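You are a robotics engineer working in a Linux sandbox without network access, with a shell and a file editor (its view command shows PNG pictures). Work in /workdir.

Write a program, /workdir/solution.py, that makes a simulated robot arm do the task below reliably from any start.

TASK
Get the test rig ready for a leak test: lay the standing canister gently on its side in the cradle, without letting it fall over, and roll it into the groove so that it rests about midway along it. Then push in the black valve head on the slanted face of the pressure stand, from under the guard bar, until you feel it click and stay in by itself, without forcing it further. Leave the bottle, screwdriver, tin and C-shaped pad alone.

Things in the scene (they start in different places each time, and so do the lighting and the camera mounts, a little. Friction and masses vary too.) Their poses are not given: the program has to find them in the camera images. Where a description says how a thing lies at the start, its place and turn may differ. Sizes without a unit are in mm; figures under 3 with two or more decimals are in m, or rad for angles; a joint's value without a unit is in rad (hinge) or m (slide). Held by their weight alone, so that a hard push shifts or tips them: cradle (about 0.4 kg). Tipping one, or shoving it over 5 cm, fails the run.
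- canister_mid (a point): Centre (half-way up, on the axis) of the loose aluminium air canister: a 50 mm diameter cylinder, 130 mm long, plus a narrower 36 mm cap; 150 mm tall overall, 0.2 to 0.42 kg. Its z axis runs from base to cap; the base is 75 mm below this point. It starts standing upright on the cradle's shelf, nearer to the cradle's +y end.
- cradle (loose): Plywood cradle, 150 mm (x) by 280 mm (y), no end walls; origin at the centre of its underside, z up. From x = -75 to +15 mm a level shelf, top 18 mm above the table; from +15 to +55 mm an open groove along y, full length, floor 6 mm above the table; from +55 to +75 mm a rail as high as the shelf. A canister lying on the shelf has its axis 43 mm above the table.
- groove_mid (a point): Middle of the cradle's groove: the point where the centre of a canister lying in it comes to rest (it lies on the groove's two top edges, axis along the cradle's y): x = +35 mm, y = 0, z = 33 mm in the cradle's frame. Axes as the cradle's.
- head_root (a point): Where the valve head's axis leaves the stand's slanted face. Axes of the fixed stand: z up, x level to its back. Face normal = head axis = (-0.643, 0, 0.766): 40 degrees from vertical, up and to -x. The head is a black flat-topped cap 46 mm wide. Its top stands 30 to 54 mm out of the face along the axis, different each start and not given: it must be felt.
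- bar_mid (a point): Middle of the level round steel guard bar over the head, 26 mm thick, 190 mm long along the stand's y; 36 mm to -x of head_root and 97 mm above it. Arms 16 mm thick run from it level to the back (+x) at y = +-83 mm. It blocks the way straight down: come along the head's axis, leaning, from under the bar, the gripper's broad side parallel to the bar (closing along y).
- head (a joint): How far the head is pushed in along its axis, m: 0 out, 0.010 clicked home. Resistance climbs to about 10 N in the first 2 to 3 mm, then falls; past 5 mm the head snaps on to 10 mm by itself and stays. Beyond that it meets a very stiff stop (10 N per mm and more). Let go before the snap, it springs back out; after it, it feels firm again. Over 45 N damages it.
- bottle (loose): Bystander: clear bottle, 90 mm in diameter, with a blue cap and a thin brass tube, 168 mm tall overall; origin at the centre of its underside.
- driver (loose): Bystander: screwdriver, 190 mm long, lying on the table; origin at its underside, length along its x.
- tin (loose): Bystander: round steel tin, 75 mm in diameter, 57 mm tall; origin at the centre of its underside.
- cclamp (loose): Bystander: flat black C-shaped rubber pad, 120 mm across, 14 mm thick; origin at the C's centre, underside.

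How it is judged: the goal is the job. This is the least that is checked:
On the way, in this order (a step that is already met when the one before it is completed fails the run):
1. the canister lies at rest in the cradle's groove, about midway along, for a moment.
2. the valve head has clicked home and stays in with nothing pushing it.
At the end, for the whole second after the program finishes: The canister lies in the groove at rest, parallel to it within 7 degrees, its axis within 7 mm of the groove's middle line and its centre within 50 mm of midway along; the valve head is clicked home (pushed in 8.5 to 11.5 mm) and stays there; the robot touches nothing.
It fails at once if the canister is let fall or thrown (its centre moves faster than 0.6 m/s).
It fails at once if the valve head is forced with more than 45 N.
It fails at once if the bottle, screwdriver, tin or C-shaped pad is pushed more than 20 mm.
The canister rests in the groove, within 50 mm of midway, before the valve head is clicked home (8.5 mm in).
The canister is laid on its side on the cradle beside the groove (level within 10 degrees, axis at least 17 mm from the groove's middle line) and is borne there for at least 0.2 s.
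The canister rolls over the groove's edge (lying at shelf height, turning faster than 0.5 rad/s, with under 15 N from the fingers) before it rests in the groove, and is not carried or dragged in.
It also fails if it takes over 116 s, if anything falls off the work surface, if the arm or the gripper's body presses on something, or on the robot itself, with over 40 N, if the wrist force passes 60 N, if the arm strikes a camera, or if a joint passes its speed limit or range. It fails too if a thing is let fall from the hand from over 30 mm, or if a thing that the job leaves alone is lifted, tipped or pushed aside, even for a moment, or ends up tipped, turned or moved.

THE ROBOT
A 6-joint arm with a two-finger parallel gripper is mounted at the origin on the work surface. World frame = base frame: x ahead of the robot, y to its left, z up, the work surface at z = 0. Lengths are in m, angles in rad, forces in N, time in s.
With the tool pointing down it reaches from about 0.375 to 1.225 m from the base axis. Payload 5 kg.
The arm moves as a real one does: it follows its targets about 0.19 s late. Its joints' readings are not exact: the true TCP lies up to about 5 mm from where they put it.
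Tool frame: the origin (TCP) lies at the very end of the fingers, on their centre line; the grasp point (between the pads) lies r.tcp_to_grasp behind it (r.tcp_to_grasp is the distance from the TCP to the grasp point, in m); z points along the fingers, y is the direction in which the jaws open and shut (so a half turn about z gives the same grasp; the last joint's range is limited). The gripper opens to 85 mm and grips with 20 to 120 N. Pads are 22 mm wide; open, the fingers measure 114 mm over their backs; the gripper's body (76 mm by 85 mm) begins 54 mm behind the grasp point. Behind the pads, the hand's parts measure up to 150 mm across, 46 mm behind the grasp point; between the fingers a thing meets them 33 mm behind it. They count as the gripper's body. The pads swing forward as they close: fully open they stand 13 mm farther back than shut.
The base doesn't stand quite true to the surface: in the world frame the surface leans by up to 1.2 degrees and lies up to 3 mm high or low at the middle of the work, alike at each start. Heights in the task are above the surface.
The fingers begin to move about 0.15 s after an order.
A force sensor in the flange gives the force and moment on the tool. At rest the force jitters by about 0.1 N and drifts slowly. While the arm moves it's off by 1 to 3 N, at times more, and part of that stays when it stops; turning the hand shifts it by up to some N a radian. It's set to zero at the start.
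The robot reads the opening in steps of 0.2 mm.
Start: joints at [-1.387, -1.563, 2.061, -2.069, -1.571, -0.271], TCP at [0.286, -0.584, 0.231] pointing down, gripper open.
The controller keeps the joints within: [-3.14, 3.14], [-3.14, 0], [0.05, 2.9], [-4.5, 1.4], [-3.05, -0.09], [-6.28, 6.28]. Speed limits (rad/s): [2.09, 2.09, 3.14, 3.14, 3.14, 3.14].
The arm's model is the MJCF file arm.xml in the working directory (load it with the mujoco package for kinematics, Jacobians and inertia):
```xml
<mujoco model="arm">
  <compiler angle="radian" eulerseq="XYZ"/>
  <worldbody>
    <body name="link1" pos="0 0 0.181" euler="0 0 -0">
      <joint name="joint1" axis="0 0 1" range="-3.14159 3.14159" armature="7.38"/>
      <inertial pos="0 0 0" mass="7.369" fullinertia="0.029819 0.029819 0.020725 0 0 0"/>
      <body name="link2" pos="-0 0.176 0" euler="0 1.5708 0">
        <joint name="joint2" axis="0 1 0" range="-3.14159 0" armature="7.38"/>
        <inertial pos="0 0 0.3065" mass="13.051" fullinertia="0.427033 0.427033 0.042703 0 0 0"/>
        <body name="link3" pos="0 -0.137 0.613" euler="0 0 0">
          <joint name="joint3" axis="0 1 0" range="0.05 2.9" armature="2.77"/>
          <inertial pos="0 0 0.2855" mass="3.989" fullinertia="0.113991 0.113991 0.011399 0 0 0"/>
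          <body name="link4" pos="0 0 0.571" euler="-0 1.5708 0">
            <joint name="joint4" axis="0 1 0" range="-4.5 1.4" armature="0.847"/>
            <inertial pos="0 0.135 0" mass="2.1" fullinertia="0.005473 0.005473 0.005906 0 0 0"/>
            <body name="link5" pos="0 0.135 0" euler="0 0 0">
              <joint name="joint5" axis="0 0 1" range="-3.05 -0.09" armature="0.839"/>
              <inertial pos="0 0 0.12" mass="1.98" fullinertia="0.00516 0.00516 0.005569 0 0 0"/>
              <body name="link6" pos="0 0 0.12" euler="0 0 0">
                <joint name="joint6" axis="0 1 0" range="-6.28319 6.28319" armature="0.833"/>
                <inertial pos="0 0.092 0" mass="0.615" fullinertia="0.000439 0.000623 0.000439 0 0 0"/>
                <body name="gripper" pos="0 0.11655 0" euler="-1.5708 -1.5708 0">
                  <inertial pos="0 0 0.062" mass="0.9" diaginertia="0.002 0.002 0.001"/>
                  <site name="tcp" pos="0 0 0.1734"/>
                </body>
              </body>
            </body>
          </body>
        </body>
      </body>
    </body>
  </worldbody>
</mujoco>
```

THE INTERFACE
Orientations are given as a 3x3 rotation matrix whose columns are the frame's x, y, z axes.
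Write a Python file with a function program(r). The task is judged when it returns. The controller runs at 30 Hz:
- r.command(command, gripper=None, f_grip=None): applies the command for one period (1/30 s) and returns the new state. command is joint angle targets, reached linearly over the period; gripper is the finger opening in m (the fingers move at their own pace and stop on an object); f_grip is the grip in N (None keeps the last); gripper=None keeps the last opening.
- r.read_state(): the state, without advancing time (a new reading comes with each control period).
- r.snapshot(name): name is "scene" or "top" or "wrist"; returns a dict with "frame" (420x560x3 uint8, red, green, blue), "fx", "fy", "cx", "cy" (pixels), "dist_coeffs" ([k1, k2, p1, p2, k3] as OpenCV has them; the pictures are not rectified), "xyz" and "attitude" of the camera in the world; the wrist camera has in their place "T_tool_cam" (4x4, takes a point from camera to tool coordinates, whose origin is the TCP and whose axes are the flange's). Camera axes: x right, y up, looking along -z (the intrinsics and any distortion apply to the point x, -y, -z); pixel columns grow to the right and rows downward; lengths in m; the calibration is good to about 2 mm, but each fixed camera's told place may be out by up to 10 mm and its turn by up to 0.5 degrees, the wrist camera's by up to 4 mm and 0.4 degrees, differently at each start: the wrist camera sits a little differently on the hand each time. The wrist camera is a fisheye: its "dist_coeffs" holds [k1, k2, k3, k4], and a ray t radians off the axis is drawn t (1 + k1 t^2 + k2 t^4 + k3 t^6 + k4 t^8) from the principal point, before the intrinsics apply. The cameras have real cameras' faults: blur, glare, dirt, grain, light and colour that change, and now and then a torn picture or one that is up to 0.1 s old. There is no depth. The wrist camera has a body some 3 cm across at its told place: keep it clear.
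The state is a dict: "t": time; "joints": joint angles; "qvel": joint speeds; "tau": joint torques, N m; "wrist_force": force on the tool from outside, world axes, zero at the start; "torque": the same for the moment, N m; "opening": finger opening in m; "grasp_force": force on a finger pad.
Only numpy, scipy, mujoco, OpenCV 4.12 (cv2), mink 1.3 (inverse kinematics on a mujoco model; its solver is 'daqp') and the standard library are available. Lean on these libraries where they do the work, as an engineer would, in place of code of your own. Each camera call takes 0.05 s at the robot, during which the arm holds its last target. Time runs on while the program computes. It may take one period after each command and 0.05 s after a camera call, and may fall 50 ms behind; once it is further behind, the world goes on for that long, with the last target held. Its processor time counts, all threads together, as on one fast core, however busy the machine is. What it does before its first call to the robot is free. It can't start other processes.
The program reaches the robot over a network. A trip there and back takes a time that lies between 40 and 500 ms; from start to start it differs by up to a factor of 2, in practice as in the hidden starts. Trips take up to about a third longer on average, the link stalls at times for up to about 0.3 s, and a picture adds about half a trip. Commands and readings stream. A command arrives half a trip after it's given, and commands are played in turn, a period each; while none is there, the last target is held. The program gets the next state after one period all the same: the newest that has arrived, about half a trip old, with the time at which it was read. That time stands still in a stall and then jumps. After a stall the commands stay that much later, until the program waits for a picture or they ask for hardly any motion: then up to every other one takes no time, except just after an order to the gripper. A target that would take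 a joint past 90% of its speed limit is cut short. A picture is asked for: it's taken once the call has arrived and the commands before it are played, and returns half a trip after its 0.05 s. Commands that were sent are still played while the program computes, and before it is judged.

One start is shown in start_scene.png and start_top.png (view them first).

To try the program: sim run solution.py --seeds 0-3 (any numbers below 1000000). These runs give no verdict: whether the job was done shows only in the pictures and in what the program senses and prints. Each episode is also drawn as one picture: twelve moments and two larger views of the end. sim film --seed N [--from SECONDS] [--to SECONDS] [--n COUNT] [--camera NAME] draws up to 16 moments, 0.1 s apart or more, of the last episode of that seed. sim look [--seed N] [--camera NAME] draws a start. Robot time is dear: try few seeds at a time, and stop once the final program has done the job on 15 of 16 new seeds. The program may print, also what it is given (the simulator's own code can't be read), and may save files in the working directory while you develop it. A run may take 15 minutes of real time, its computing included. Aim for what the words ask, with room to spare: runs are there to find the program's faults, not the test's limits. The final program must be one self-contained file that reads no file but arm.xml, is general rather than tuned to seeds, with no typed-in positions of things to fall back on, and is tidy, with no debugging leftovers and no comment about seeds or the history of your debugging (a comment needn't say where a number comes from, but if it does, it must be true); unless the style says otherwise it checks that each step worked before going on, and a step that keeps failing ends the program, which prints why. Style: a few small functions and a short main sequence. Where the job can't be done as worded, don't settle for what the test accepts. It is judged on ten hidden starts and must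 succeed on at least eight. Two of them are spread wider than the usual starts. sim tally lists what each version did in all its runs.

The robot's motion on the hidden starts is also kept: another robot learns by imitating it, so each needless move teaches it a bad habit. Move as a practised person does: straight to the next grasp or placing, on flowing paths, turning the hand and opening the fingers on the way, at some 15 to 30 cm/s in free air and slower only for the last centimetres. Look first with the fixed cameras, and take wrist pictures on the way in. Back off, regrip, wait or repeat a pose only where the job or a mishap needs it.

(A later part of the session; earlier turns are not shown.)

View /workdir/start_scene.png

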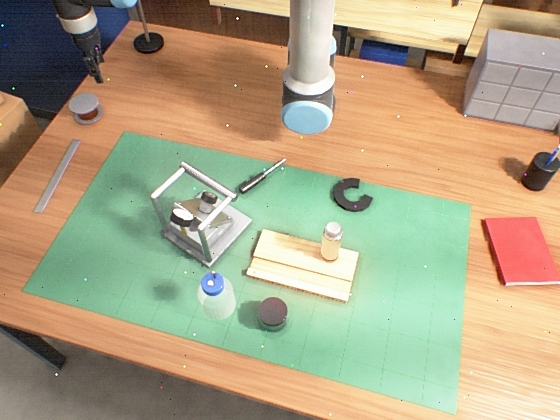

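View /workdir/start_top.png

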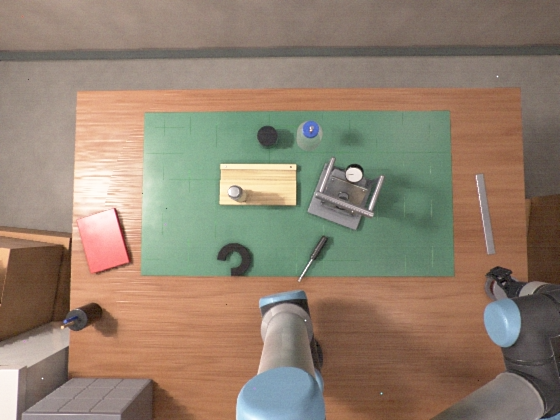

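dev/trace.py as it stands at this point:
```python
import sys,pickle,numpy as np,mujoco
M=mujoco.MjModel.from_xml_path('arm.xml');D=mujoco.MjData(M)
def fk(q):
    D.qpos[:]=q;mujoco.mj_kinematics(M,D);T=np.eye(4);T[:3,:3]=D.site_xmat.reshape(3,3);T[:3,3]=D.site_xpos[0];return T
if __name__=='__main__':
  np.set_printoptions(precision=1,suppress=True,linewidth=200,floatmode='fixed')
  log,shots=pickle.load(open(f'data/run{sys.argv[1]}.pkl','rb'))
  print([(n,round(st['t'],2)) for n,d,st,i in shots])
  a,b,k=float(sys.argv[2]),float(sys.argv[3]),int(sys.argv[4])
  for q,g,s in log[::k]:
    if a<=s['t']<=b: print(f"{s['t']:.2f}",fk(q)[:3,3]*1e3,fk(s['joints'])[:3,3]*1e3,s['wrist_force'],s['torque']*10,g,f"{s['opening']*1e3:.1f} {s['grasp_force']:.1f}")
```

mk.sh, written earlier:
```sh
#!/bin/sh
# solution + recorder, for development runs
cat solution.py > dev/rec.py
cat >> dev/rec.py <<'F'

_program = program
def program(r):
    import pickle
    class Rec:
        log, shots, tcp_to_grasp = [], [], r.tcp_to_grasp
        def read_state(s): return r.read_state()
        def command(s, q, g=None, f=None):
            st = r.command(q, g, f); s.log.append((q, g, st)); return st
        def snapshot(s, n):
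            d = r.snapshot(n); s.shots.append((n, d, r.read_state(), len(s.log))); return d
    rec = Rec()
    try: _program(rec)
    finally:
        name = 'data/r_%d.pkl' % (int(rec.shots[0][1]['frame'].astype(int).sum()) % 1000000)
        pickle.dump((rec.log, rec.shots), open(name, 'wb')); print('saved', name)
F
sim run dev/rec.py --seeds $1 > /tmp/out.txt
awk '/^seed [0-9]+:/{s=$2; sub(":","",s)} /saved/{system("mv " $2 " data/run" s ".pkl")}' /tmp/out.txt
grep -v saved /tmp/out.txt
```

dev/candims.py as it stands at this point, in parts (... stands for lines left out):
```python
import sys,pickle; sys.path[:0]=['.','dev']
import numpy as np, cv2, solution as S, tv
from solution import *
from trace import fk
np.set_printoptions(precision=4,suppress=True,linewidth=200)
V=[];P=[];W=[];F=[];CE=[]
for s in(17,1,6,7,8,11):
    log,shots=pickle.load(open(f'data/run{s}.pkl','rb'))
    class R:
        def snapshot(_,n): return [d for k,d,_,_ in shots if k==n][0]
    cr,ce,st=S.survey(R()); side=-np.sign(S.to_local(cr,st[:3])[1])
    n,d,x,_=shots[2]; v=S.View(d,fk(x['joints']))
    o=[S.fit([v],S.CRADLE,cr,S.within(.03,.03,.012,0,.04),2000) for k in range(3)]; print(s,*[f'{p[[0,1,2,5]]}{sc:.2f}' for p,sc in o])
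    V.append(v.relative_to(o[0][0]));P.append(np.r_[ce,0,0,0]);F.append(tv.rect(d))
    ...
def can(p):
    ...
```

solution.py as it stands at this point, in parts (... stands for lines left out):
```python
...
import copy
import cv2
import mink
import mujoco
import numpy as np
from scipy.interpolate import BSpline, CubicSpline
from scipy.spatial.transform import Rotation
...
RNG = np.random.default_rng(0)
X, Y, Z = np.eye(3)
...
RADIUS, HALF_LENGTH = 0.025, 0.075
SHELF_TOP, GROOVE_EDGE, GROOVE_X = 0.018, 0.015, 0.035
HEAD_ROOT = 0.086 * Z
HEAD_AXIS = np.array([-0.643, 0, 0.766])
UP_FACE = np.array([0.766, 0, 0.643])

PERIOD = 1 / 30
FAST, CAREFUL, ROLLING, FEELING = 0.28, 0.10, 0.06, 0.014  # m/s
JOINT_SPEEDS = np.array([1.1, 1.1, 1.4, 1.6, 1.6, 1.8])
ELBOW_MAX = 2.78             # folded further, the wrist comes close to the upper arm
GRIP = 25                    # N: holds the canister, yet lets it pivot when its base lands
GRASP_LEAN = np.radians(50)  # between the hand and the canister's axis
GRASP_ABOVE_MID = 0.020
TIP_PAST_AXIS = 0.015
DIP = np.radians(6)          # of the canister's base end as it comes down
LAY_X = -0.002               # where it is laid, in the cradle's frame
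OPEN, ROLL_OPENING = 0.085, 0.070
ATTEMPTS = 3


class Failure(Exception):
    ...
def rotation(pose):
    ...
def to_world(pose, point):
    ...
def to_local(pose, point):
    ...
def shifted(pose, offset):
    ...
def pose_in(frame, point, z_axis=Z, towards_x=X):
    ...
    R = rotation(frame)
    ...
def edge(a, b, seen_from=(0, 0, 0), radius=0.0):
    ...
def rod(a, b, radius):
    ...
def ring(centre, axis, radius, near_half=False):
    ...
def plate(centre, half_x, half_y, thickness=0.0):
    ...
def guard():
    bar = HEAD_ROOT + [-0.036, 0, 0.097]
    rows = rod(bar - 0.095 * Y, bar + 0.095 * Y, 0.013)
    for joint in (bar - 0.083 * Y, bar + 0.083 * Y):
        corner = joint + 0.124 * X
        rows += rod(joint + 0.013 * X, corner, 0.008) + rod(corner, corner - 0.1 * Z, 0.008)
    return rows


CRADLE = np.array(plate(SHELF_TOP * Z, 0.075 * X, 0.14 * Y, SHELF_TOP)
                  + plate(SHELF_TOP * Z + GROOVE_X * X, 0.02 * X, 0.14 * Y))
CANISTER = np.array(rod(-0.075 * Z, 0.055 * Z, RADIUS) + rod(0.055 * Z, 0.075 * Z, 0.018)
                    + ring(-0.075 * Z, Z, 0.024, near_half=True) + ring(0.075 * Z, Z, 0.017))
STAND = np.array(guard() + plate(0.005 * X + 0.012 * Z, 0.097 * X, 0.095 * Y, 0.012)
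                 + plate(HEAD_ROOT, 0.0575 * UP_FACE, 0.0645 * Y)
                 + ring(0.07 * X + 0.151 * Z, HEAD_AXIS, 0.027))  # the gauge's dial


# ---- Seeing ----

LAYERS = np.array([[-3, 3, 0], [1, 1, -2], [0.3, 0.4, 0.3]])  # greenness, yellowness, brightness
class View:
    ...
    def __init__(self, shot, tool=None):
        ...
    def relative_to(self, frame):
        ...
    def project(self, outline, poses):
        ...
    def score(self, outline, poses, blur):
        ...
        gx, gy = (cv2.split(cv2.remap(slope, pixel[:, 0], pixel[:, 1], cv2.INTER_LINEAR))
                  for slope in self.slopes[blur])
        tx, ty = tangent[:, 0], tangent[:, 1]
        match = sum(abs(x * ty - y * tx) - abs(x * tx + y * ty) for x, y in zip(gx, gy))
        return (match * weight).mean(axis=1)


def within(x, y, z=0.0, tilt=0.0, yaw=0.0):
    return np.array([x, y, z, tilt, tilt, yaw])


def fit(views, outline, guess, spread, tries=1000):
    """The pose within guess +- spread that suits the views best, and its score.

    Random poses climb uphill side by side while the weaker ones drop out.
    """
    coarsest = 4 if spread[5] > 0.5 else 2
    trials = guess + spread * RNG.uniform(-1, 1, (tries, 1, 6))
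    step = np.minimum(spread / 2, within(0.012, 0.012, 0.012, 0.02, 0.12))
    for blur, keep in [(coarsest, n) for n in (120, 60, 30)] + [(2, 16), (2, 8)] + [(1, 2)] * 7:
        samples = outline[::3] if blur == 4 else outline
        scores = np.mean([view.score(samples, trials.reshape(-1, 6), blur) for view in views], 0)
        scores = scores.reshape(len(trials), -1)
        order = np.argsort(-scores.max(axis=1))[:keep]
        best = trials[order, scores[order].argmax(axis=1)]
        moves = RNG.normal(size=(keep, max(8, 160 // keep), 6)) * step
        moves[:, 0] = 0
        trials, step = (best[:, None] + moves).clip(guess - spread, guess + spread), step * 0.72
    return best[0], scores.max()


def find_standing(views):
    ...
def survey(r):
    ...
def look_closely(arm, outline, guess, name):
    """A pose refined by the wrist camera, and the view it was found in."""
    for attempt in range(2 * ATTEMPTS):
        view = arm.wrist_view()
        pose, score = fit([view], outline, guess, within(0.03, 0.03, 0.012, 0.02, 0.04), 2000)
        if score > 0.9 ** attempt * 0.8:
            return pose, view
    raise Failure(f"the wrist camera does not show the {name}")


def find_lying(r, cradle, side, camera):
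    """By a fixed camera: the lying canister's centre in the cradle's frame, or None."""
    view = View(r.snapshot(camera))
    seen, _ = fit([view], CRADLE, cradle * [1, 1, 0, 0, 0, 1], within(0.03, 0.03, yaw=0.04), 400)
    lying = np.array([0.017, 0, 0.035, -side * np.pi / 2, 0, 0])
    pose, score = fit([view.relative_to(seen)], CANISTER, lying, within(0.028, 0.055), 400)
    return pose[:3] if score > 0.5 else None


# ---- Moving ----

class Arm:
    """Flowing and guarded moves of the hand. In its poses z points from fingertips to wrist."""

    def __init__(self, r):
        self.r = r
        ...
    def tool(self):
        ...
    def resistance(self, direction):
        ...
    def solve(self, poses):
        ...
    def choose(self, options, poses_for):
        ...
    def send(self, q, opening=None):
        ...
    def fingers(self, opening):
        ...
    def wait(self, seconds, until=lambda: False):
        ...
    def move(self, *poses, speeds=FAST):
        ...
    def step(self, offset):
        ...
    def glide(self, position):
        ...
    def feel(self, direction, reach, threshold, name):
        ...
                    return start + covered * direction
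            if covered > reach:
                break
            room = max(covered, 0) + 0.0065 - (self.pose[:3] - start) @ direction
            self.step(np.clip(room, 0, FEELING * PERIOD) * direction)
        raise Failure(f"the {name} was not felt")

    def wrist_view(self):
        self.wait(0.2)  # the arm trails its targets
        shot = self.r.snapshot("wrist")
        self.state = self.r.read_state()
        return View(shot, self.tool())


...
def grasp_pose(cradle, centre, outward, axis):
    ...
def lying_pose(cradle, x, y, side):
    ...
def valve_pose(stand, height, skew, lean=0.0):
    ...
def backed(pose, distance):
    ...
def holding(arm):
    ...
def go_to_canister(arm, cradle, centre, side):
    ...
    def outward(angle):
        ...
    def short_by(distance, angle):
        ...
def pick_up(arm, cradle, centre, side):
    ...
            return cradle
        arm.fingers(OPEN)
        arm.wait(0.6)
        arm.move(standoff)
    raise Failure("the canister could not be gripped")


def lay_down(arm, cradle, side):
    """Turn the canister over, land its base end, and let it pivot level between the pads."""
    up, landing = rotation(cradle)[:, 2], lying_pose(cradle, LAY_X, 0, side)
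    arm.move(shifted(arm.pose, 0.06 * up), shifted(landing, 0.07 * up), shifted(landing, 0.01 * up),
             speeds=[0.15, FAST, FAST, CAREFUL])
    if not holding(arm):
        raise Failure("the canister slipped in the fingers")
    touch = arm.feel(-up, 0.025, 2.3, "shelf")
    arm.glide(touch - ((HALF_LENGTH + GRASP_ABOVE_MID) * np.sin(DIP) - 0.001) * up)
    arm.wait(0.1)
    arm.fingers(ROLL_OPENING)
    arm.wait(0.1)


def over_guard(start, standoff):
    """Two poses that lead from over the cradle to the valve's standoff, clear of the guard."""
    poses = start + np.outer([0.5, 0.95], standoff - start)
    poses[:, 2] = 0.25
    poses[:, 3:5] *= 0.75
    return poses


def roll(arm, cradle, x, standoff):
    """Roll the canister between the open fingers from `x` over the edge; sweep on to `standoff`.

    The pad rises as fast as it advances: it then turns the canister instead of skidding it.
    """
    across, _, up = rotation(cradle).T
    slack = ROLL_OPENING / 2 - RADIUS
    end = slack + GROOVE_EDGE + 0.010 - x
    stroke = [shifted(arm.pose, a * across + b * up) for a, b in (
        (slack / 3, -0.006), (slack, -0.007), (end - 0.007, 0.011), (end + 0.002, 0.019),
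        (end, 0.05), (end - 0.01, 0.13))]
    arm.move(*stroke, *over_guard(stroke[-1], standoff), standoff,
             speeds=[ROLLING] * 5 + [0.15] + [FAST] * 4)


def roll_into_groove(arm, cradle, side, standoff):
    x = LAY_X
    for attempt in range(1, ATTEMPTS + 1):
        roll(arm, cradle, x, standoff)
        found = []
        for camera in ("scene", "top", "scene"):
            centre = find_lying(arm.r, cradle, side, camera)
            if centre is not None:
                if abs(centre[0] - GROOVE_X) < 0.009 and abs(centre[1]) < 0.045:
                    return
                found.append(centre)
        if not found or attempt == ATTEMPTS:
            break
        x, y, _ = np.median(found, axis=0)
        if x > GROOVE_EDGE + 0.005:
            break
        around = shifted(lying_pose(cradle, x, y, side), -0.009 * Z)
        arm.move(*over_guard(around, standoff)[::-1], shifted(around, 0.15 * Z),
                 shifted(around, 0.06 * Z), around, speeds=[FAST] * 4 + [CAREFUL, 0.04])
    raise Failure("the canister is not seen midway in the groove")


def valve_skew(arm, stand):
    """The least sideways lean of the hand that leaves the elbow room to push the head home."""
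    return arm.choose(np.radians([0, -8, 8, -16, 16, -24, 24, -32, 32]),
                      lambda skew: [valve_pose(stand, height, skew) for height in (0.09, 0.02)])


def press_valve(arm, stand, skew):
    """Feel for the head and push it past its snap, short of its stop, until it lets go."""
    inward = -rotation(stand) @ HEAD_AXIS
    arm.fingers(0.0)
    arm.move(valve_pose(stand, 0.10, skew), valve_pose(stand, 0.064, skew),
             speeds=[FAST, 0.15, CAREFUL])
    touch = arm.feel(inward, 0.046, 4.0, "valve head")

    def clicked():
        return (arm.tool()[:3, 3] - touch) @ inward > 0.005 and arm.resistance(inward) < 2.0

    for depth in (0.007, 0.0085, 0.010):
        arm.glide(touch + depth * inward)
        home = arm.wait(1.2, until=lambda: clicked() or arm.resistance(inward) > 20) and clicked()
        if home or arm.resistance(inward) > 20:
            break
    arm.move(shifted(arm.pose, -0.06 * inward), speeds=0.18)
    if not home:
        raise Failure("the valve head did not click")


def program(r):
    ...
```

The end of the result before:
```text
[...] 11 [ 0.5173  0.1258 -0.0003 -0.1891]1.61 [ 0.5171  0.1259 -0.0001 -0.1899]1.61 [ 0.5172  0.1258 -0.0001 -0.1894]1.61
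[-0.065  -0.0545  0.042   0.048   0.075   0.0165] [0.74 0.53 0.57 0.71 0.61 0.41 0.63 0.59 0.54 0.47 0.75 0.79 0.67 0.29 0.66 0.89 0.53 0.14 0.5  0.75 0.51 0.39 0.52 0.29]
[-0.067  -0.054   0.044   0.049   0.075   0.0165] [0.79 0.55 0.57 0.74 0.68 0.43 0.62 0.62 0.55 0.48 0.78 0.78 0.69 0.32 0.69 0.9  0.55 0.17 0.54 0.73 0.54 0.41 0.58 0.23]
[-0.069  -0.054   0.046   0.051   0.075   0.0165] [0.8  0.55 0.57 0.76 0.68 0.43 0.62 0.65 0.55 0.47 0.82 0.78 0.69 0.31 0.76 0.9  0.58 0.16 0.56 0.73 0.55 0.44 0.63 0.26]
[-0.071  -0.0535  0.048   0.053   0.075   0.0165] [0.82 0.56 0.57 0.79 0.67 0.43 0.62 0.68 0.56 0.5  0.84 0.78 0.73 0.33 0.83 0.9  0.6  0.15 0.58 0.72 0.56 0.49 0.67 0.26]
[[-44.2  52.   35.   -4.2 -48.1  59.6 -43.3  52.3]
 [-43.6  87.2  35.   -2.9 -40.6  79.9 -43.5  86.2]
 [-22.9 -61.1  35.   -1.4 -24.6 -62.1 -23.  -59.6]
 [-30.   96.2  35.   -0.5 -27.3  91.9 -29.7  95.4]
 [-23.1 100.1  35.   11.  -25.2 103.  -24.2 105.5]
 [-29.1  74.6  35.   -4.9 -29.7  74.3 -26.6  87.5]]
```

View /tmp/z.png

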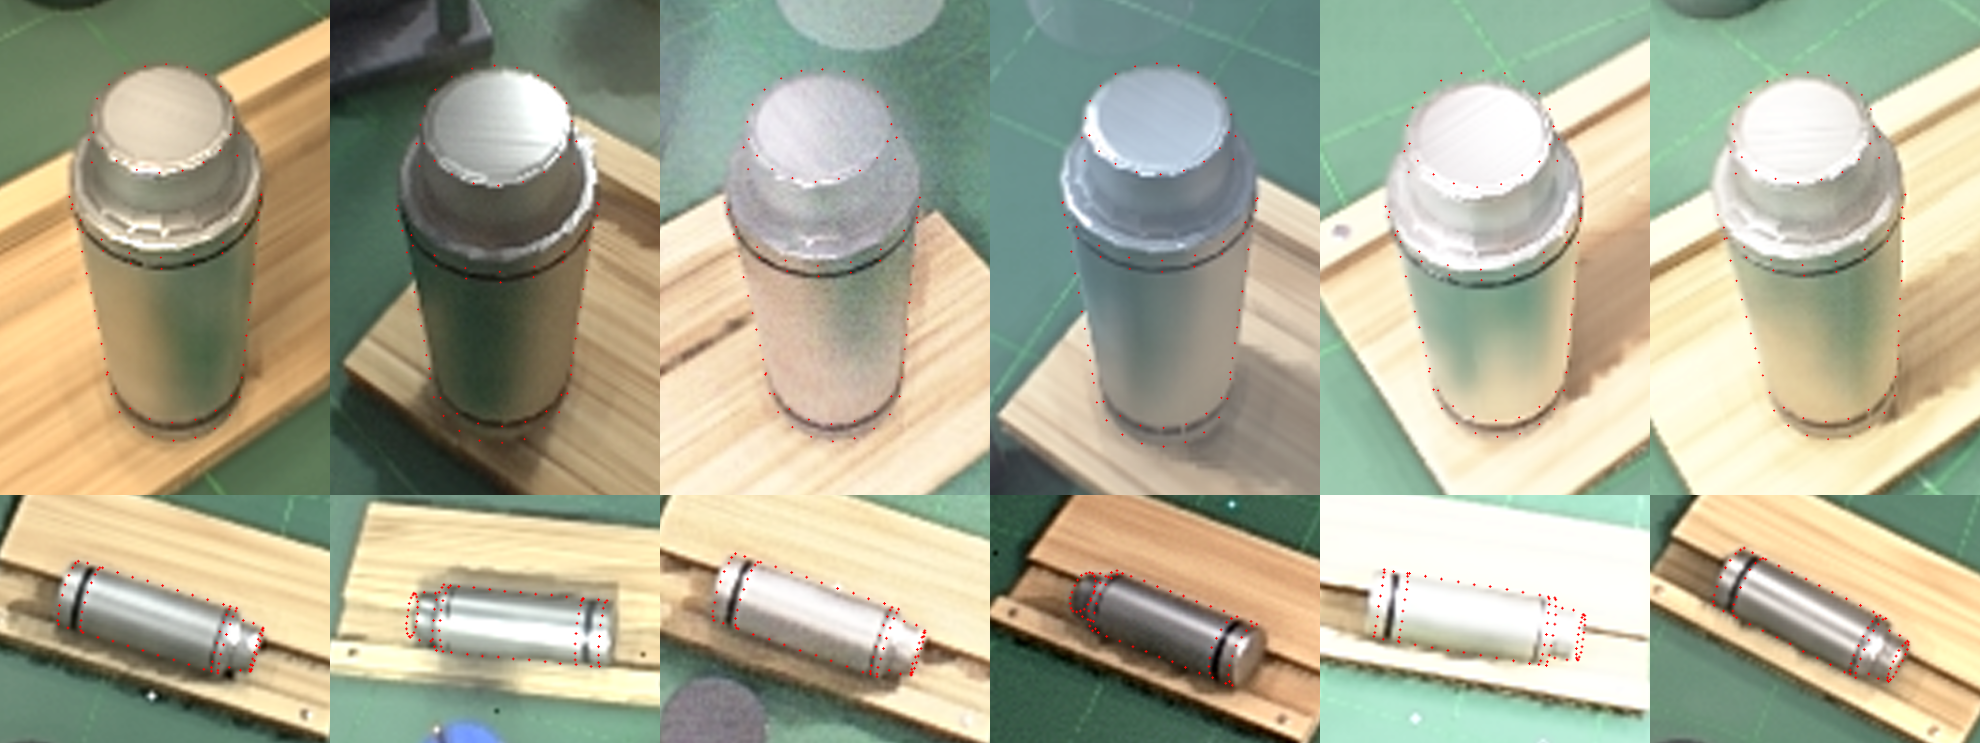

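```bash
cd /workdir; python - <<'E'
v=open('solution.py').read()
v=v.replace('''def within(x, y, z=0.0, tilt=0.0, yaw=0.0):
    return np.array([x, y, z, tilt, tilt, yaw])''','''def within(x, y, z=0.0, yaw=0.0):
    return np.array([x, y, z, 0, 0, yaw])''')
v=v.replace("within(0.012, 0.012, 0.012, 0.02, 0.12)","within(0.012, 0.012, 0.012, 0.12)").replace("within(0.03, 0.03, 0.012, 0.02, 0.04), 2000)","within(0.03, 0.03, 0.014, 0.04))")
a=v.index('def find_lying('); b=v.index('# ---- Moving')
v=v[:a]+'''def find_lying(r, cradle, side):
    """By the fixed cameras: the lying canister's (x, y) in the cradle, in the groove or beside it."""
    in_groove = np.array([GROOVE_X, 0, 0.033, -side * np.pi / 2, 0, 0])
    on_shelf = np.array([-0.008, 0, SHELF_TOP + RADIUS, -side * np.pi / 2, 0, 0])
    views = []
    for name in ("scene", "top", "scene", "top"):
        view = View(r.snapshot(name))
        seen, _ = fit([view], CRADLE, cradle * [1, 1, 0, 0, 0, 1], within(0.03, 0.03, yaw=0.04), 300)
        views.append(view.relative_to(seen))
        groove, groove_score = fit(views, CANISTER, in_groove, within(0.003, 0.06), 120)
        shelf, shelf_score = fit(views, CANISTER, on_shelf, within(0.02, 0.06), 200)
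        if groove_score > max(0.4, 1.3 * shelf_score):
            break
    if max(groove_score, shelf_score) < 0.25:
        raise Failure("the canister is not seen lying in the cradle")
    return groove[:2] if groove_score > shelf_score else shelf[:2]


'''+v[b:]
a=v.index('    def feel('); b=v.index('    def wrist_view')
v=v[:a]+'''    def feel(self, direction, reach, speed, threshold, name, tare=True):
        """Advance until something resists, and return where it did.

        The readings come late, so the target is kept within half a second's travel of them.
        """
        start, forces = self.pose[:3], []
        for _ in range(round(15 / PERIOD)):
            covered = (self.tool()[:3, 3] - start) @ direction
            if tare and covered > -0.001:
                forces.append(self.state["wrist_force"])
                self.no_force = np.median(forces[-20:], axis=0)
            if (forces or not tare) and self.resistance(direction) > threshold:
                return start + covered * direction
            if covered > reach:
                break
            room = max(covered, 0) + speed / 2 - (self.pose[:3] - start) @ direction
            self.step(np.clip(room, 0, speed * PERIOD) * direction)
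        raise Failure(f"the {name} was not felt")

'''+v[b:]
v=v.replace("FAST, CAREFUL, ROLLING, FEELING = 0.28, 0.10, 0.06, 0.014  # m/s","FAST, CAREFUL, ROLLING, FEELING, SETTLING = 0.28, 0.10, 0.06, 0.013, 0.0035  # m/s")
v=v.replace("DIP = np.radians(6)          #","DIP = np.radians(6.5)        #")
a=v.index('    touch = arm.feel(-up'); b=v.index('def over_guard')
v=v[:a]+'''    arm.feel(-up, 0.025, FEELING, 2.3, "shelf under the canister's base")
    level = arm.feel(-up, 0.012, SETTLING, 10, "shelf along the canister's side", tare=False)
    arm.step(level - arm.pose[:3])
    arm.fingers(ROLL_OPENING)
    arm.wait(0.1)


'''+v[b:]
v=v.replace('arm.feel(inward, 0.046, 4.0,','arm.feel(inward, 0.046, FEELING, 4.0,')
a=v.index('    x = LAY_X\n'); b=v.index('def valve_skew')
v=v[:a]+'''    x, y = LAY_X, 0
    for attempt in range(ATTEMPTS):
        if attempt:
            around = shifted(lying_pose(cradle, x, y, side), -0.009 * Z)
            arm.move(*over_guard(around, standoff)[::-1], shifted(around, 0.15 * Z),
                     shifted(around, 0.06 * Z), around, speeds=[FAST] * 4 + [CAREFUL, 0.04])
        roll(arm, cradle, x, standoff)
        x, y = find_lying(arm.r, cradle, side)
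        if x > GROOVE_EDGE:
            break
    if x < GROOVE_EDGE or abs(y) > 0.05:
        raise Failure("the canister does not lie midway in the groove")


'''+v[b:]
v=v.replace('up, landing = rotation(cradle)[:, 2], lying_pose(cradle, LAY_X, 0, side)','landing = lying_pose(cradle, LAY_X, 0, side)')
a=v.index('def lay_down'); b=v.index('def roll_into_groove')
v=v[:a]+v[a:b].replace('* up','* Z').replace('-up,','-Z,').replace("across, _, up = rotation(cradle).T","across = rotation(cradle)[:, 0]")+v[b:]
open('solution.py','w').write(v)
s=open('dev/mk.sh').read()
s=s.replace('''def feel(self, d, *a):
    s = self.pose[:3]; t = _feel(self, d, *a); notes.append(f"FELT {a[-1]} ''','''def feel(self, d, *a, **k):
    s = self.pose[:3]; t = _feel(self, d, *a, **k); notes.append(f"FELT {a[-1].split()[-1]} ''')
open('dev/mk.sh','w').write(s)
E
python - <<'E'
import sys,pickle,time; sys.path[:0]=['.','dev']
import numpy as np, solution as S
from trace import fk
np.set_printoptions(precision=3,suppress=True,linewidth=200)
_f=S.fit; sc=[]
def fit(*a): p,s=_f(*a); sc.append(s); return p,s
S.fit=fit
for s in(17,1,6,7,8,11):
    log,shots=pickle.load(open(f'data/run{s}.pkl','rb'))
    class R:
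        def snapshot(_,n): return [d for k,d,_,_ in shots if k==n][_.i]
    r=R(); r.i=0; cr,ce,st=S.survey(r); side=-np.sign(S.to_local(cr,st[:3])[1]); r.i=-1; sc.clear(); t=time.process_time()
    print(s,S.find_lying(r,cr,side),np.array(sc),round(time.process_time()-t,2),end=' ')
    n,d,x,_=shots[2]; v=S.View(d,fk(x['joints'])); c,_=_f([v],S.CRADLE,cr,S.within(.03,.03,.014,.04)); p,k=S.find_standing([v.relative_to(c)]); print(p-ce,k)
E
```

```text
17 [-0.028  0.06 ] [2.097 1.448 1.128 1.947 0.695 0.821 2.096 0.974 0.927 1.947 0.695 0.829] 1.01 [-0.001 -0.001  0.   ] 1.1548816
1 [ 0.034 -0.058] [1.884 1.087 1.065 2.28  0.795 0.793 1.884 0.834 0.874 2.278 0.793 0.792] 1.03 [-0.     0.001  0.   ] 0.868007
6 [ 0.035 -0.001] [1.996 1.209 0.468] 0.16 [-0.001  0.001  0.   ] 0.7164913
7 [ 0.038 -0.06 ] [1.877 0.861 0.683 2.669 0.585 0.526 1.876 0.631 0.553 2.669 0.584 0.524] 1.0 [-0.003  0.003  0.   ] 1.0164566
8 [-0.028  0.06 ] [1.696 0.518 0.883 2.546 0.633 0.745 1.697 0.583 0.789 2.545 0.631 0.744] 1.0 [ 0.    -0.003  0.   ] 0.7975332
11 [-0.028  0.06 ] [2.109 1.234 0.972 1.245 0.678 0.694 2.109 0.863 0.755 1.245 0.678 0.695] 1.01 [-0.001 -0.     0.   ] 0.7710333
```

```bash
cd /workdir; sed -i 's/on_shelf = np.array(\[-0.008, 0,/on_shelf = np.array([0, 0,/; s/on_shelf, within(0.02, 0.06)/on_shelf, within(0.012, 0.06)/' solution.py; cat > dev/lying.py <<'E'
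import sys,pickle,time; sys.path[:0]=['.','dev']
import numpy as np, solution as S
np.set_printoptions(precision=3,suppress=True,linewidth=200)
_f=S.fit; sc=[]
def fit(*a): p,s=_f(*a); sc.append(s); return p,s
S.fit=fit
for s in map(int,sys.argv[1:]):
    log,shots=pickle.load(open(f'data/run{s}.pkl','rb'))
    class R:
        def snapshot(_,n): return ([d for k,d,_,_ in _.s if k==n] or [d for k,d,_,_ in _.s if k=='scene'])[0]
    r=R(); r.s=shots; cr,ce,st=S.survey(r); side=-np.sign(S.to_local(cr,st[:3])[1]); r.s=shots[3:]; sc.clear(); t=time.process_time()
    print(s,S.find_lying(r,cr,side),np.array(sc),round(time.process_time()-t,2))
E
python dev/lying.py 17 1 6 7 8 11
```

```text
17 [ 0.035 -0.004] [2.097 1.448 0.659] 0.17
1 [0.034 0.   ] [1.884 1.087 0.495] 0.17
6 [ 0.035 -0.001] [1.995 1.211 0.41 ] 0.16
7 [0.038 0.003] [1.876 0.861 0.553] 0.16
8 [0.035 0.06 ] [1.696 0.511 0.497 2.546 0.63  0.596 1.696 0.581 0.556 2.546 0.63  0.595] 0.99
11 [ 0.036 -0.003] [2.109 1.234 0.66 ] 0.16
```

```bash
cd /workdir; for b in "(-0.0655, -0.0545)" "(-0.064, -0.056)" "(-0.0655, -0.0545, 0.053)"; do python - <<E
import sys; sys.path[:0]=['.','dev']
import solution as S, numpy as np
old=S.find_lying; C=S.CANISTER
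L=np.vstack([C]+[S.ring(z*S.Z,S.Z,.025,True) for z in $b])
def fl(*a):
    S.CANISTER=L; o=old(*a); S.CANISTER=C; return o
S.find_lying=fl; sys.argv=['',17,1,6,7,8,11]; exec(open('dev/lying.py').read())
E
done
```

```text
17 [ 0.035 -0.004] [2.097 0.92  0.371] 0.19
1 [ 0.034 -0.001] [1.884 0.63  0.207] 0.2
6 [ 0.035 -0.   ] [1.995 0.788 0.362] 0.2
7 [0.037 0.022] [1.876 0.471 0.256] 0.19
8 [0.038 0.008] [1.696 0.422 0.271] 0.2
11 [ 0.036 -0.003] [2.11  0.772 0.468] 0.19
17 [ 0.035 -0.004] [2.097 0.915 0.356] 0.19
1 [ 0.034 -0.001] [1.884 0.627 0.207] 0.19
6 [ 0.035 -0.   ] [1.995 0.8   0.354] 0.19
7 [0.037 0.022] [1.876 0.486 0.257] 0.2
8 [0.038 0.008] [1.696 0.43  0.271] 0.19
11 [ 0.036 -0.002] [2.11  0.762 0.465] 0.2
17 [ 0.035 -0.004] [2.097 0.728 0.264] 0.2
1 [ 0.034 -0.   ] [1.884 0.538 0.167] 0.21
6 [ 0.035 -0.   ] [1.995 0.61  0.274] 0.2
7 [0.038 0.001] [1.876 0.433 0.198] 0.2
8 [0.038 0.009] [1.696 0.333 0.221 2.546 0.277 0.232 1.696 0.293 0.226 2.546 0.277 0.232] 1.49
11 [ 0.036 -0.003] [2.109 0.588 0.36 ] 0.21
```

```bash
cd /workdir; python - <<'E'
v=open('solution.py').read()
v=v.replace('''STAND = np''','''LYING = np.vstack([CANISTER] + [ring(z * Z, Z, RADIUS, near_half=True)  # dark band, shoulder
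                                for z in (-0.0655, -0.0545, 0.053)])
STAND = np''')
v=v.replace("CANISTER, in_groove","LYING, in_groove").replace("CANISTER, on_shelf","LYING, on_shelf").replace("max(0.4, 1.3 *","max(0.27, 1.3 *").replace("shelf_score) < 0.25","shelf_score) < 0.17")
open('solution.py','w').write(v)
E
dev/mk.sh 5-6; dev/mk.sh 8-9; python dev/trace.py 8 10.3 13.3 2
```

```text
seed 5: ran (22.76 s, 1.58 s of it while the program computed)
  peaks (forces smoothed over 0.04 s; joint_speed as a share of its limit): {'wrist_N': 29.15, 'joint_speed': 0.58}
  printed:
    The canister is in the groove and the valve head has clicked home.
    cr[471,-149,0]2.00 cr[-1,8,0]2.41 can[-23,81,93]0.84 st[488,265,0]1.07 angle 0 angle 40 cr[5,-5,9]1.20 can[-25,82,93]0.63 FELT base 16.8 t=9.7 FELT side 4.8 t=11.4 cr[-3,0,0]1.86 can[36,1,33]0.48 can[-6,-60,43]0.19 st[5,3,1]1.39 FELT head 31.9 t=20.2
seed 6: ran (23.25 s, 1.52 s of it while the program computed)
  peaks (forces smoothed over 0.04 s; joint_speed as a share of its limit): {'wrist_N': 20.42, 'joint_speed': 0.58}
  printed:
    The canister is in the groove and the valve head has clicked home.
    cr[677,146,0]2.30 cr[-11,-6,0]2.45 can[-23,-61,93]0.97 st[552,-250,0]1.16 angle 0 angle 55 cr[-2,4,2]1.27 can[-23,-61,93]0.75 FELT base 9.3 t=10.1 FELT side 4.4 t=11.8 cr[9,0,0]2.01 can[36,-2,33]0.63 can[-6,-57,43]0.29 st[-4,-2,6]1.16 FELT head 27.2 t=20.4
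seed 5 drawn, picture: /workdir/pics/film_27_5.png
seed 6 drawn, picture: /workdir/pics/film_27_6.png
2 run
seed 8: ran (23.02 s, 1.56 s of it while the program computed)
  peaks (forces smoothed over 0.04 s; joint_speed as a share of its limit): {'wrist_N': 19.13, 'joint_speed': 0.58}
  printed:
    The canister is in the groove and the valve head has clicked home.
    cr[552,278,0]1.66 cr[-13,-2,0]2.51 can[-25,105,93]0.76 st[471,-112,0]1.29 angle -8 angle 55 cr[-9,12,1]1.88 can[-24,102,93]0.88 FELT base 8.5 t=10.8 FELT side 3.4 t=12.1 cr[17,-11,0]1.71 can[38,5,33]0.32 can[-3,60,43]0.22 st[-5,0,4]1.22 FELT head 23.9 t=20.4
seed 9: ran (23.18 s, 1.57 s of it while the program computed)
  peaks (forces smoothed over 0.04 s; joint_speed as a share of its limit): {'wrist_N': 37.16, 'joint_speed': 0.58}
  printed:
    The canister is in the groove and the valve head has clicked home.
    cr[529,-144,0]1.87 cr[11,-5,0]1.54 can[-19,82,93]0.94 st[480,301,0]0.93 angle -8 angle 55 cr[0,-14,7]1.36 can[-23,85,93]0.69 FELT base 13.6 t=9.8 FELT side 3.4 t=11.4 cr[-5,16,0]1.79 can[35,-2,33]0.53 can[-9,-60,43]0.24 st[0,-7,5]0.90 FELT head 33.4 t=20.5
seed 8 drawn, picture: /workdir/pics/film_29_8.png
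seed 9 drawn, picture: /workdir/pics/film_29_9.png
2 run
[('scene', 0.21), ('top', 0.46), ('wrist', 6.24), ('scene', 16.48), ('wrist', 17.16)]
10.31 [532.9 300.7  45.0] [532.7 300.7  49.3] [ 6.4  7.3 -4.5] [17.1  2.5  0.0] None 49.0 28.6
10.38 [532.9 300.7  44.2] [532.7 300.7  48.4] [ 6.2  7.1 -4.5] [17.1  2.5 -0.0] None 49.0 28.6
10.43 [532.9 300.7  43.3] [532.7 300.7  47.7] [ 6.2  7.3 -4.1] [17.0  2.6 -0.0] None 49.0 28.6
10.51 [532.9 300.7  42.4] [532.7 300.7  46.7] [ 6.3  7.2 -4.5] [16.9  2.4 -0.1] None 49.0 28.6
10.57 [532.9 300.7  41.6] [532.7 300.7  45.8] [ 6.0  7.1 -4.4] [17.1  2.4  0.1] None 49.0 28.6
10.64 [532.9 300.7  40.7] [532.7 300.7  45.0] [ 6.4  7.4 -3.3] [16.0  2.6 -0.2] None 49.0 28.6
10.71 [532.9 300.7  39.8] [532.8 300.7  44.1] [ 6.0  7.5 -2.7] [13.7  2.4 -0.1] None 49.0 28.7
10.77 [532.9 300.7  39.0] [532.8 300.7  43.4] [ 6.2  7.7 -2.0] [12.0  2.4 -0.2] None 49.0 28.8
10.84 [532.9 300.7  38.7] [532.9 300.7  42.6] [ 6.0  7.8 -0.4] [ 9.7  2.3 -0.4] None 49.0 29.0
10.90 [532.9 300.7  38.5] [532.9 300.7  41.9] [6.0 8.0 0.3] [ 7.7  2.1 -0.6] None 49.0 29.1
10.97 [532.9 300.7  38.3] [533.0 300.8  40.9] [5.6 8.0 0.5] [ 7.6  2.0 -0.5] None 49.0 29.1
11.04 [532.9 300.7  38.0] [533.0 300.8  40.1] [5.8 8.8 0.6] [8.0 1.6 0.1] None 49.0 29.1
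11.11 [532.9 300.7  37.8] [533.0 300.8  39.5] [6.0 8.7 0.1] [ 8.0  1.3 -0.1] None 49.0 29.1
11.18 [532.9 300.7  37.6] [533.0 300.8  39.1] [ 5.8  8.9 -0.2] [ 8.3  1.4 -0.1] None 49.0 29.1
11.23 [532.9 300.7  37.3] [533.0 300.8  38.8] [5.8 9.0 0.5] [ 7.5  1.8 -0.4] None 49.0 29.1
11.30 [532.9 300.7  37.1] [533.0 300.8  38.5] [6.1 8.8 0.1] [ 8.2  1.5 -0.1] None 49.0 29.1
11.38 [532.9 300.7  36.9] [533.0 300.8  38.2] [6.0 8.6 0.5] [ 7.4  1.7 -0.4] None 49.0 29.1
11.44 [532.9 300.7  36.6] [533.0 300.8  38.0] [ 5.9  8.8 -0.2] [8.6 1.4 0.1] None 49.0 29.1
11.51 [532.9 300.7  36.4] [533.0 300.8  37.7] [5.8 8.9 0.4] [ 7.8  1.7 -0.3] None 49.0 29.1
11.57 [532.9 300.7  36.2] [533.0 300.8  37.5] [ 6.0  8.2 -0.5] [ 8.6  1.5 -0.1] None 49.0 29.1
11.63 [532.9 300.7  35.9] [533.0 300.8  37.3] [ 6.2  8.4 -0.1] [8.3 1.3 0.1] None 49.0 29.1
11.70 [532.9 300.7  35.7] [533.0 300.8  37.0] [6.0 8.2 0.7] [ 7.6  1.5 -0.2] None 49.0 29.1
11.78 [532.9 300.7  35.5] [533.0 300.8  36.8] [6.2 8.2 0.3] [8.6 1.3 0.2] None 49.0 29.1
11.83 [532.9 300.7  35.2] [533.0 300.8  36.6] [6.0 8.1 0.6] [ 7.7  1.5 -0.1] None 49.0 29.1
11.91 [532.9 300.7  35.0] [533.0 300.8  36.3] [6.1 8.0 0.1] [8.9 1.4 0.1] None 49.0 29.1
11.97 [532.9 300.7  34.8] [533.0 300.8  36.1] [6.0 8.1 0.7] [ 8.0  1.4 -0.0] None 49.0 29.1
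12.04 [532.9 300.7  34.5] [533.0 300.8  35.9] [5.8 8.2 0.9] [ 7.0  1.8 -0.4] None 49.0 29.2
12.11 [532.9 300.7  34.3] [533.0 300.8  35.6] [5.5 8.5 1.8] [ 6.5  2.0 -0.5] None 49.0 29.2
12.17 [532.9 300.7  35.6] [533.1 300.8  35.6] [3.1 7.5 7.6] [-3.9  6.4 -4.4] None 49.0 29.7
12.23 [532.9 300.7  35.6] [533.2 300.8  35.5] [ 2.4  7.4 11.5] [-11.4   8.8  -6.6] None 49.0 30.0
12.31 [532.9 300.7  35.6] [533.4 300.8  35.4] [ 1.6  7.0 16.0] [-19.0  10.4  -8.3] None 49.0 30.3
12.38 [533.0 300.7  35.5] [533.5 300.8  35.4] [ 1.3  6.5 18.4] [-22.8  11.0  -9.0] None 49.0 30.5
12.43 [533.3 300.8  34.8] [533.5 300.8  35.5] [5.6 6.2 7.8] [-7.7  0.9 -1.4] None 49.0 29.6
12.51 [534.4 300.9  33.2] [533.3 300.8  35.6] [ 6.3  6.8 -1.0] [11.1  1.6  0.2] None 50.3 0.0
12.57 [536.5 301.1  31.2] [533.0 300.7  35.5] [ 6.2  7.1 -1.2] [11.2  1.8  0.0] None 59.7 0.0
12.64 [539.4 301.5  30.2] [533.0 300.7  35.4] [ 6.3  7.1 -1.0] [11.0  2.0 -0.0] None 68.9 0.0
12.70 [542.8 301.9  31.0] [533.1 300.8  35.2] [ 6.5  6.9 -1.2] [11.0  1.9  0.0] None 70.0 0.0
12.78 [546.4 302.3  33.0] [533.8 300.8  34.3] [ 6.3  7.5 -1.3] [11.1  2.0 -0.2] None 70.0 0.0
12.83 [549.8 302.7  35.4] [534.8 301.0  33.1] [ 5.8  7.3 -1.2] [11.1  2.0 -0.2] None 70.0 0.0
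12.90 [553.1 303.1  38.0] [536.6 301.2  31.9] [ 6.4  7.5 -1.9] [11.3  2.1 -0.1] None 70.0 0.0
12.97 [556.2 303.4  40.7] [539.5 301.5  31.4] [ 6.3  6.7 -2.1] [11.5  1.9  0.1] None 70.0 0.0
13.03 [559.3 303.8  43.5] [542.2 301.8  31.9] [ 6.2  7.3 -2.8] [11.5  1.7 -0.1] None 70.0 0.0
13.11 [562.4 304.2  46.2] [545.8 302.2  33.5] [ 6.1  7.6 -2.2] [11.4  1.6  0.0] None 70.0 0.0
13.17 [565.2 304.5  49.0] [548.7 302.5  35.2] [ 6.2  7.3 -2.2] [11.1  2.1 -0.3] None 70.0 0.1
13.24 [567.5 304.8  52.0] [552.4 303.0  37.9] [ 6.0  6.7 -2.3] [11.3  1.6 -0.0] None 70.0 0.0
```

```bash
cd /workdir; cat > dev/peaks.py <<'E'
import pickle,numpy as np,sys
for s in sys.argv[1:]:
    log,_=pickle.load(open(f'data/run{s}.pkl','rb')); F=np.array([x['wrist_force'] for q,g,x in log]); t=np.array([x['t'] for q,g,x in log]); G=[i for i,(q,g,x) in enumerate(log) if g is not None]
    w=lambda a,b,z:np.linalg.norm(F[a:b]-F[z],axis=1).max().round(1)
    print(s,'grip',w(G[0],G[0]+50,G[0]+5),'land',w(G[1]-60,G[1]+20,G[1]+20),'roll',w(G[1]+18,G[1]+55,G[1]+18),'valve',w(G[-1]+40,len(F),G[-1]+45),'open',round(log[G[1]-5][2]['opening']*1e3,1),'t',t[G].round(1))
E
python dev/peaks.py 5 6 8 9; python dev/trace.py 9 11.0 13 2;python dev/trace.py 9 6 7.6 2; python dev/trace.py 9 20.3 21.4 2
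```

```text
5 grip 11.1 land 30.6 roll 2.0 valve 9.4 open 49.0 t [ 5.4 11.4 16.5]
6 grip 12.3 land 21.6 roll 4.0 valve 9.1 open 49.0 t [ 6.8 11.9 17. ]
8 grip 7.1 land 20.6 roll 2.1 valve 8.4 open 49.0 t [ 7.4 12.2 17.4]
9 grip 7.1 land 39.1 roll 1.9 valve 9.0 open 49.0 t [ 5.8 11.5 16.6]
[('scene', 0.31), ('top', 0.78), ('wrist', 4.58), ('scene', 15.55), ('wrist', 16.4)]
11.04 [ 534.5 -172.8   34.9] [ 534.7 -173.0   36.5] [-0.1 -2.5  1.6] [-6.5 -1.0 -0.3] None 49.0 29.9
11.10 [ 534.5 -172.8   34.7] [ 534.6 -173.0   36.3] [-0.3 -2.5  1.7] [-6.6 -1.0 -0.2] None 49.0 29.9
11.18 [ 534.5 -172.8   34.5] [ 534.6 -173.0   36.1] [-0.6 -2.6  2.5] [-5.8 -0.5  0.3] None 49.0 29.9
11.24 [ 534.5 -172.8   34.2] [ 534.7 -173.0   35.9] [-0.4 -2.8  1.6] [-7.2 -1.0  0.2] None 49.0 29.9
11.31 [ 534.5 -172.8   34.0] [ 534.6 -173.0   35.6] [-0.7 -2.8  2.6] [-6.1 -0.7  0.3] None 49.0 29.9
11.37 [ 534.5 -172.8   33.8] [ 534.7 -173.0   35.5] [-1.0 -2.9  4.8] [-2.8  1.6  1.5] None 49.0 30.1
11.44 [ 534.5 -172.8   35.4] [ 534.7 -173.0   35.4] [-3.8 -2.0 13.1] [11.1  9.8  5.2] None 49.0 30.7
11.51 [ 534.5 -172.8   35.4] [ 534.7 -173.1   35.3] [-5.9 -1.4 19.4] [22.3 17.0  8.4] None 49.0 31.2
11.57 [ 534.5 -172.8   35.4] [ 534.7 -173.1   35.2] [-8.2 -1.0 25.9] [33.9 24.2 12.2] None 49.0 31.7
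11.64 [ 534.5 -172.8   35.3] [ 534.8 -173.1   35.2] [-7.7 -1.3 23.0] [28.7 19.5 11.5] None 49.0 31.5
11.71 [ 534.9 -172.8   34.6] [ 534.9 -173.1   35.0] [-10.6   0.2  34.9] [49.9 31.5 16.9] None 49.0 32.4
11.78 [ 536.0 -172.6   33.0] [ 534.9 -173.1   35.1] [-9.3  0.1 29.0] [40.7 26.5 14.8] None 49.0 32.0
11.84 [ 538.1 -172.4   31.0] [ 534.8 -173.1   35.3] [-3.7 -1.0 11.9] [12.5  9.1  6.1] None 49.0 30.8
11.91 [ 541.0 -172.1   30.0] [ 534.6 -173.0   35.3] [-0.7 -1.5 -0.9] [-11.1  -1.3   0.1] None 53.8 0.0
11.97 [ 544.4 -171.7   30.8] [ 534.6 -172.9   35.3] [-0.5 -1.7 -1.2] [-11.1  -1.2  -0.1] None 62.2 0.0
12.04 [ 548.0 -171.3   32.8] [ 534.6 -172.8   35.2] [-0.7 -1.8 -1.2] [-10.9  -1.1   0.1] None 69.9 0.0
12.09 [ 551.4 -170.9   35.3] [ 534.8 -172.8   34.9] [-1.0 -1.3 -1.0] [-10.9  -1.2   0.2] None 70.0 0.0
12.17 [ 554.7 -170.5   37.9] [ 535.6 -172.7   33.8] [-0.8 -0.9 -1.3] [-11.1  -1.1   0.2] None 70.0 0.0
12.23 [ 557.8 -170.1   40.6] [ 537.0 -172.5   32.5] [-0.6 -1.3 -1.4] [-11.2  -1.2   0.3] None 70.0 0.0
12.29 [ 560.9 -169.8   43.3] [ 538.8 -172.3   31.5] [-0.9 -0.8 -1.4] [-11.4  -1.2   0.2] None 70.0 0.0
12.38 [ 563.9 -169.4   46.1] [ 542.2 -171.8   31.3] [-0.9 -0.3 -1.3] [-11.3  -1.2   0.3] None 70.0 0.0
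12.44 [ 566.7 -169.1   48.8] [ 545.4 -171.5   32.3] [-1.6 -1.3 -1.9] [-11.9  -0.4   0.8] None 70.0 0.0
12.50 [ 569.1 -168.8   51.9] [ 548.2 -171.2   33.8] [-1.2 -1.2 -1.6] [-11.0  -0.6   0.5] None 70.0 0.1
12.57 [ 570.8 -168.6   55.6] [ 552.0 -170.8   36.2] [-0.4 -0.8 -1.4] [-11.1  -1.5   0.0] None 70.0 0.0
12.64 [ 571.7 -168.5   60.4] [ 555.2 -170.4   38.6] [-0.9 -0.9 -1.7] [-11.2  -1.4   0.1] None 70.0 0.0
12.71 [ 572.0 -168.5   66.4] [ 558.3 -170.1   41.2] [-1.5 -1.0 -0.6] [-9.7  1.5  1.5] None 70.0 0.5
12.78 [ 571.7 -168.5   73.4] [ 561.4 -169.7   43.9] [-1.4 -1.7 -1.5] [-10.3   0.6   1.1] None 70.0 0.4
12.84 [ 571.1 -168.6   81.7] [ 564.3 -169.4   46.7] [-0.4 -1.2 -1.9] [-11.2  -1.4   0.0] None 70.0 0.0
12.90 [ 570.2 -168.7   91.2] [ 566.5 -169.1   49.3] [-0.9 -1.4 -1.2] [-11.3  -1.7  -0.1] None 70.0 0.0
12.97 [ 568.9 -168.7  102.2] [ 568.8 -168.9   53.2] [-0.7 -0.9 -2.0] [-11.3  -1.5  -0.1] None 70.0 0.0
[('scene', 0.31), ('top', 0.78), ('wrist', 4.58), ('scene', 15.55), ('wrist', 16.4)]
6.04 [511.7 -71.9 110.4] [509.0 -74.2 113.2] [-2.8  2.3  0.6] [-10.2  12.1  -0.2] None 85.4 0.0
6.10 [511.7 -71.9 110.4] [510.2 -73.1 111.9] [-2.9  2.3  0.8] [-10.1  12.2  -0.2] None 85.4 0.0
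6.17 [511.7 -71.9 110.4] [511.0 -72.4 111.1] [-3.2  1.8  0.5] [-10.2  12.0  -0.3] None 85.4 0.0
6.24 [511.7 -71.9 110.4] [511.3 -72.1 110.8] [-3.0  1.7  0.4] [-10.2  12.0  -0.3] None 79.9 0.0
6.31 [511.7 -71.9 110.4] [511.5 -72.0 110.6] [-3.2  1.7  0.7] [-10.2  11.9  -0.1] None 71.0 0.0
6.38 [511.7 -71.9 110.4] [511.6 -71.9 110.5] [-3.1  1.6  0.4] [-10.4  12.0  -0.1] None 61.5 0.0
6.44 [511.7 -71.9 110.4] [511.6 -71.9 110.5] [-8.0  2.1  4.1] [-1.3 14.5  9.2] None 51.7 2.5
6.50 [511.7 -72.0 110.4] [511.7 -72.0 110.6] [-4.4  2.2  4.1] [-4.5  9.7  2.7] None 49.0 30.1
6.58 [511.7 -72.0 111.3] [511.7 -71.9 110.6] [-4.6  2.2  4.5] [-3.8  8.9  2.8] None 49.0 30.1
6.62 [511.7 -72.1 114.8] [511.8 -71.9 110.6] [-4.9  2.2  4.7] [-3.6  8.8  2.9] None 49.0 30.1
6.70 [511.9 -73.2 121.0] [511.8 -71.9 110.6] [-4.7  2.1  4.7] [-3.5  9.1  2.9] None 49.0 30.1
6.78 [512.7 -76.3 127.8] [511.8 -71.9 110.6] [-4.7  2.2  4.5] [-3.5  8.8  3.1] None 49.0 30.1
6.84 [513.8 -81.1 132.8] [511.8 -71.9 110.6] [-4.9  2.3  4.9] [-3.0  9.2  3.3] None 49.0 30.2
6.91 [515.0 -86.4 135.6] [511.7 -72.0 110.6] [-3.1  1.3 -0.8] [-12.9  14.1  -0.4] None 49.0 29.9
6.97 [516.2 -91.7 136.8] [511.6 -71.9 111.3] [-3.6  2.0 -2.7] [-14.8  17.3  -0.2] None 49.0 29.7
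7.04 [517.3 -96.9 137.0] [511.5 -72.0 113.6] [-3.7  2.4 -3.5] [-14.7  17.3   0.2] None 49.0 29.7
7.11 [ 518.5 -102.0  136.4] [511.7 -72.9 117.7] [-3.2  2.2 -4.0] [-14.4  17.1   0.7] None 49.0 29.7
7.17 [ 519.7 -107.2  135.3] [512.2 -75.1 122.7] [-3.5  2.0 -2.4] [-13.9  16.5   0.7] None 49.0 29.7
7.24 [ 520.8 -112.3  133.7] [513.1 -78.7 127.4] [-3.2  3.2 -2.8] [-14.1  15.3   0.1] None 49.0 29.7
7.30 [ 522.0 -117.5  131.7] [514.0 -82.6 130.8] [-3.0  1.9 -1.7] [-14.3  14.4   0.1] None 49.0 29.7
7.37 [ 523.1 -122.6  129.2] [515.2 -87.4 133.4] [-2.7  0.5 -2.1] [-14.5  13.5   0.0] None 49.0 29.7
7.43 [ 524.3 -127.7  126.4] [516.3 -92.4 134.9] [-2.2  1.6 -1.5] [-14.6  12.7   0.0] None 49.0 29.7
7.51 [ 525.5 -132.9  123.1] [517.6 -98.0 135.4] [-2.4  1.4 -1.8] [-15.1  11.8  -0.1] None 49.0 29.7
7.58 [ 526.6 -138.0  119.3] [ 518.7 -103.1  135.1] [-2.3  1.8 -1.3] [-15.1  11.0  -0.0] None 49.0 29.7
[('scene', 0.31), ('top', 0.78), ('wrist', 4.58), ('scene', 15.55), ('wrist', 16.4)]
20.31 [457.4 276.1 101.4] [454.5 273.6 105.9] [-3.1  1.9  1.2] [-10.4   8.5  -0.4] None 0.0 0.0
20.38 [457.8 276.4 100.8] [454.9 274.0 105.3] [-3.3  2.5  0.7] [-10.3   8.6  -0.4] None 0.0 0.0
20.44 [458.3 276.8 100.1] [455.4 274.3 104.6] [-4.4  1.2  2.5] [-10.8   9.4  -0.0] None -0.0 1.0
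20.50 [458.6 277.1  99.5] [455.7 274.6 104.1] [-7.0 -2.0  5.5] [-12.0  11.7   0.8] None -0.0 3.2
20.57 [459.0 277.3  99.0] [456.2 275.0 103.3] [-7.9 -2.6  6.8] [-12.2  12.6   1.4] None -0.0 4.1
20.62 [459.0 277.3  99.0] [456.5 275.3 102.8] [-7.0 -1.8  5.9] [-11.8  12.2   1.4] None -0.0 3.8
20.71 [459.0 277.3  99.0] [457.1 275.8 102.0] [-5.5 -0.1  4.4] [-10.6  10.9   1.0] None -0.0 2.4
20.77 [459.0 277.3  99.0] [457.5 276.1 101.3] [-3.6  1.4  1.9] [-9.6  9.4  0.5] None -0.0 0.7
20.83 [459.0 277.3  99.0] [457.9 276.4 100.7] [-3.0  1.7  1.1] [-10.5   8.7  -0.3] None -0.0 0.0
20.91 [458.9 277.3  99.0] [458.3 276.8 100.0] [-2.9  1.9  1.5] [-10.4   8.7  -0.2] None 0.0 0.0
20.98 [458.5 277.0  99.7] [458.6 277.0  99.6] [-2.7  1.5  1.1] [-10.3   8.5  -0.3] None 0.0 0.0
21.03 [456.8 275.6 102.3] [458.8 277.2  99.3] [-3.0  1.7  0.8] [-10.5   8.6  -0.4] None 0.0 0.0
21.11 [453.3 272.8 107.5] [458.9 277.3  99.1] [-3.1  1.9  0.7] [-10.5   8.5  -0.3] None 0.0 0.0
21.18 [448.3 268.7 115.2] [458.9 277.3  99.1] [-3.3  1.9  0.5] [-10.4   8.4  -0.4] None 0.0 0.0
21.23 [442.6 263.9 124.2] [458.9 277.3  99.0] [-3.4  1.9  0.4] [-10.4   8.4  -0.3] None 0.0 0.0
21.31 [437.1 259.4 132.7] [458.9 277.2  99.1] [-3.1  1.8  0.3] [-10.4   8.5  -0.3] None 0.0 0.0
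21.37 [432.8 255.8 139.3] [458.5 276.9  99.6] [-3.0  2.3  0.1] [-10.4   8.4  -0.4] None 0.0 0.0
```

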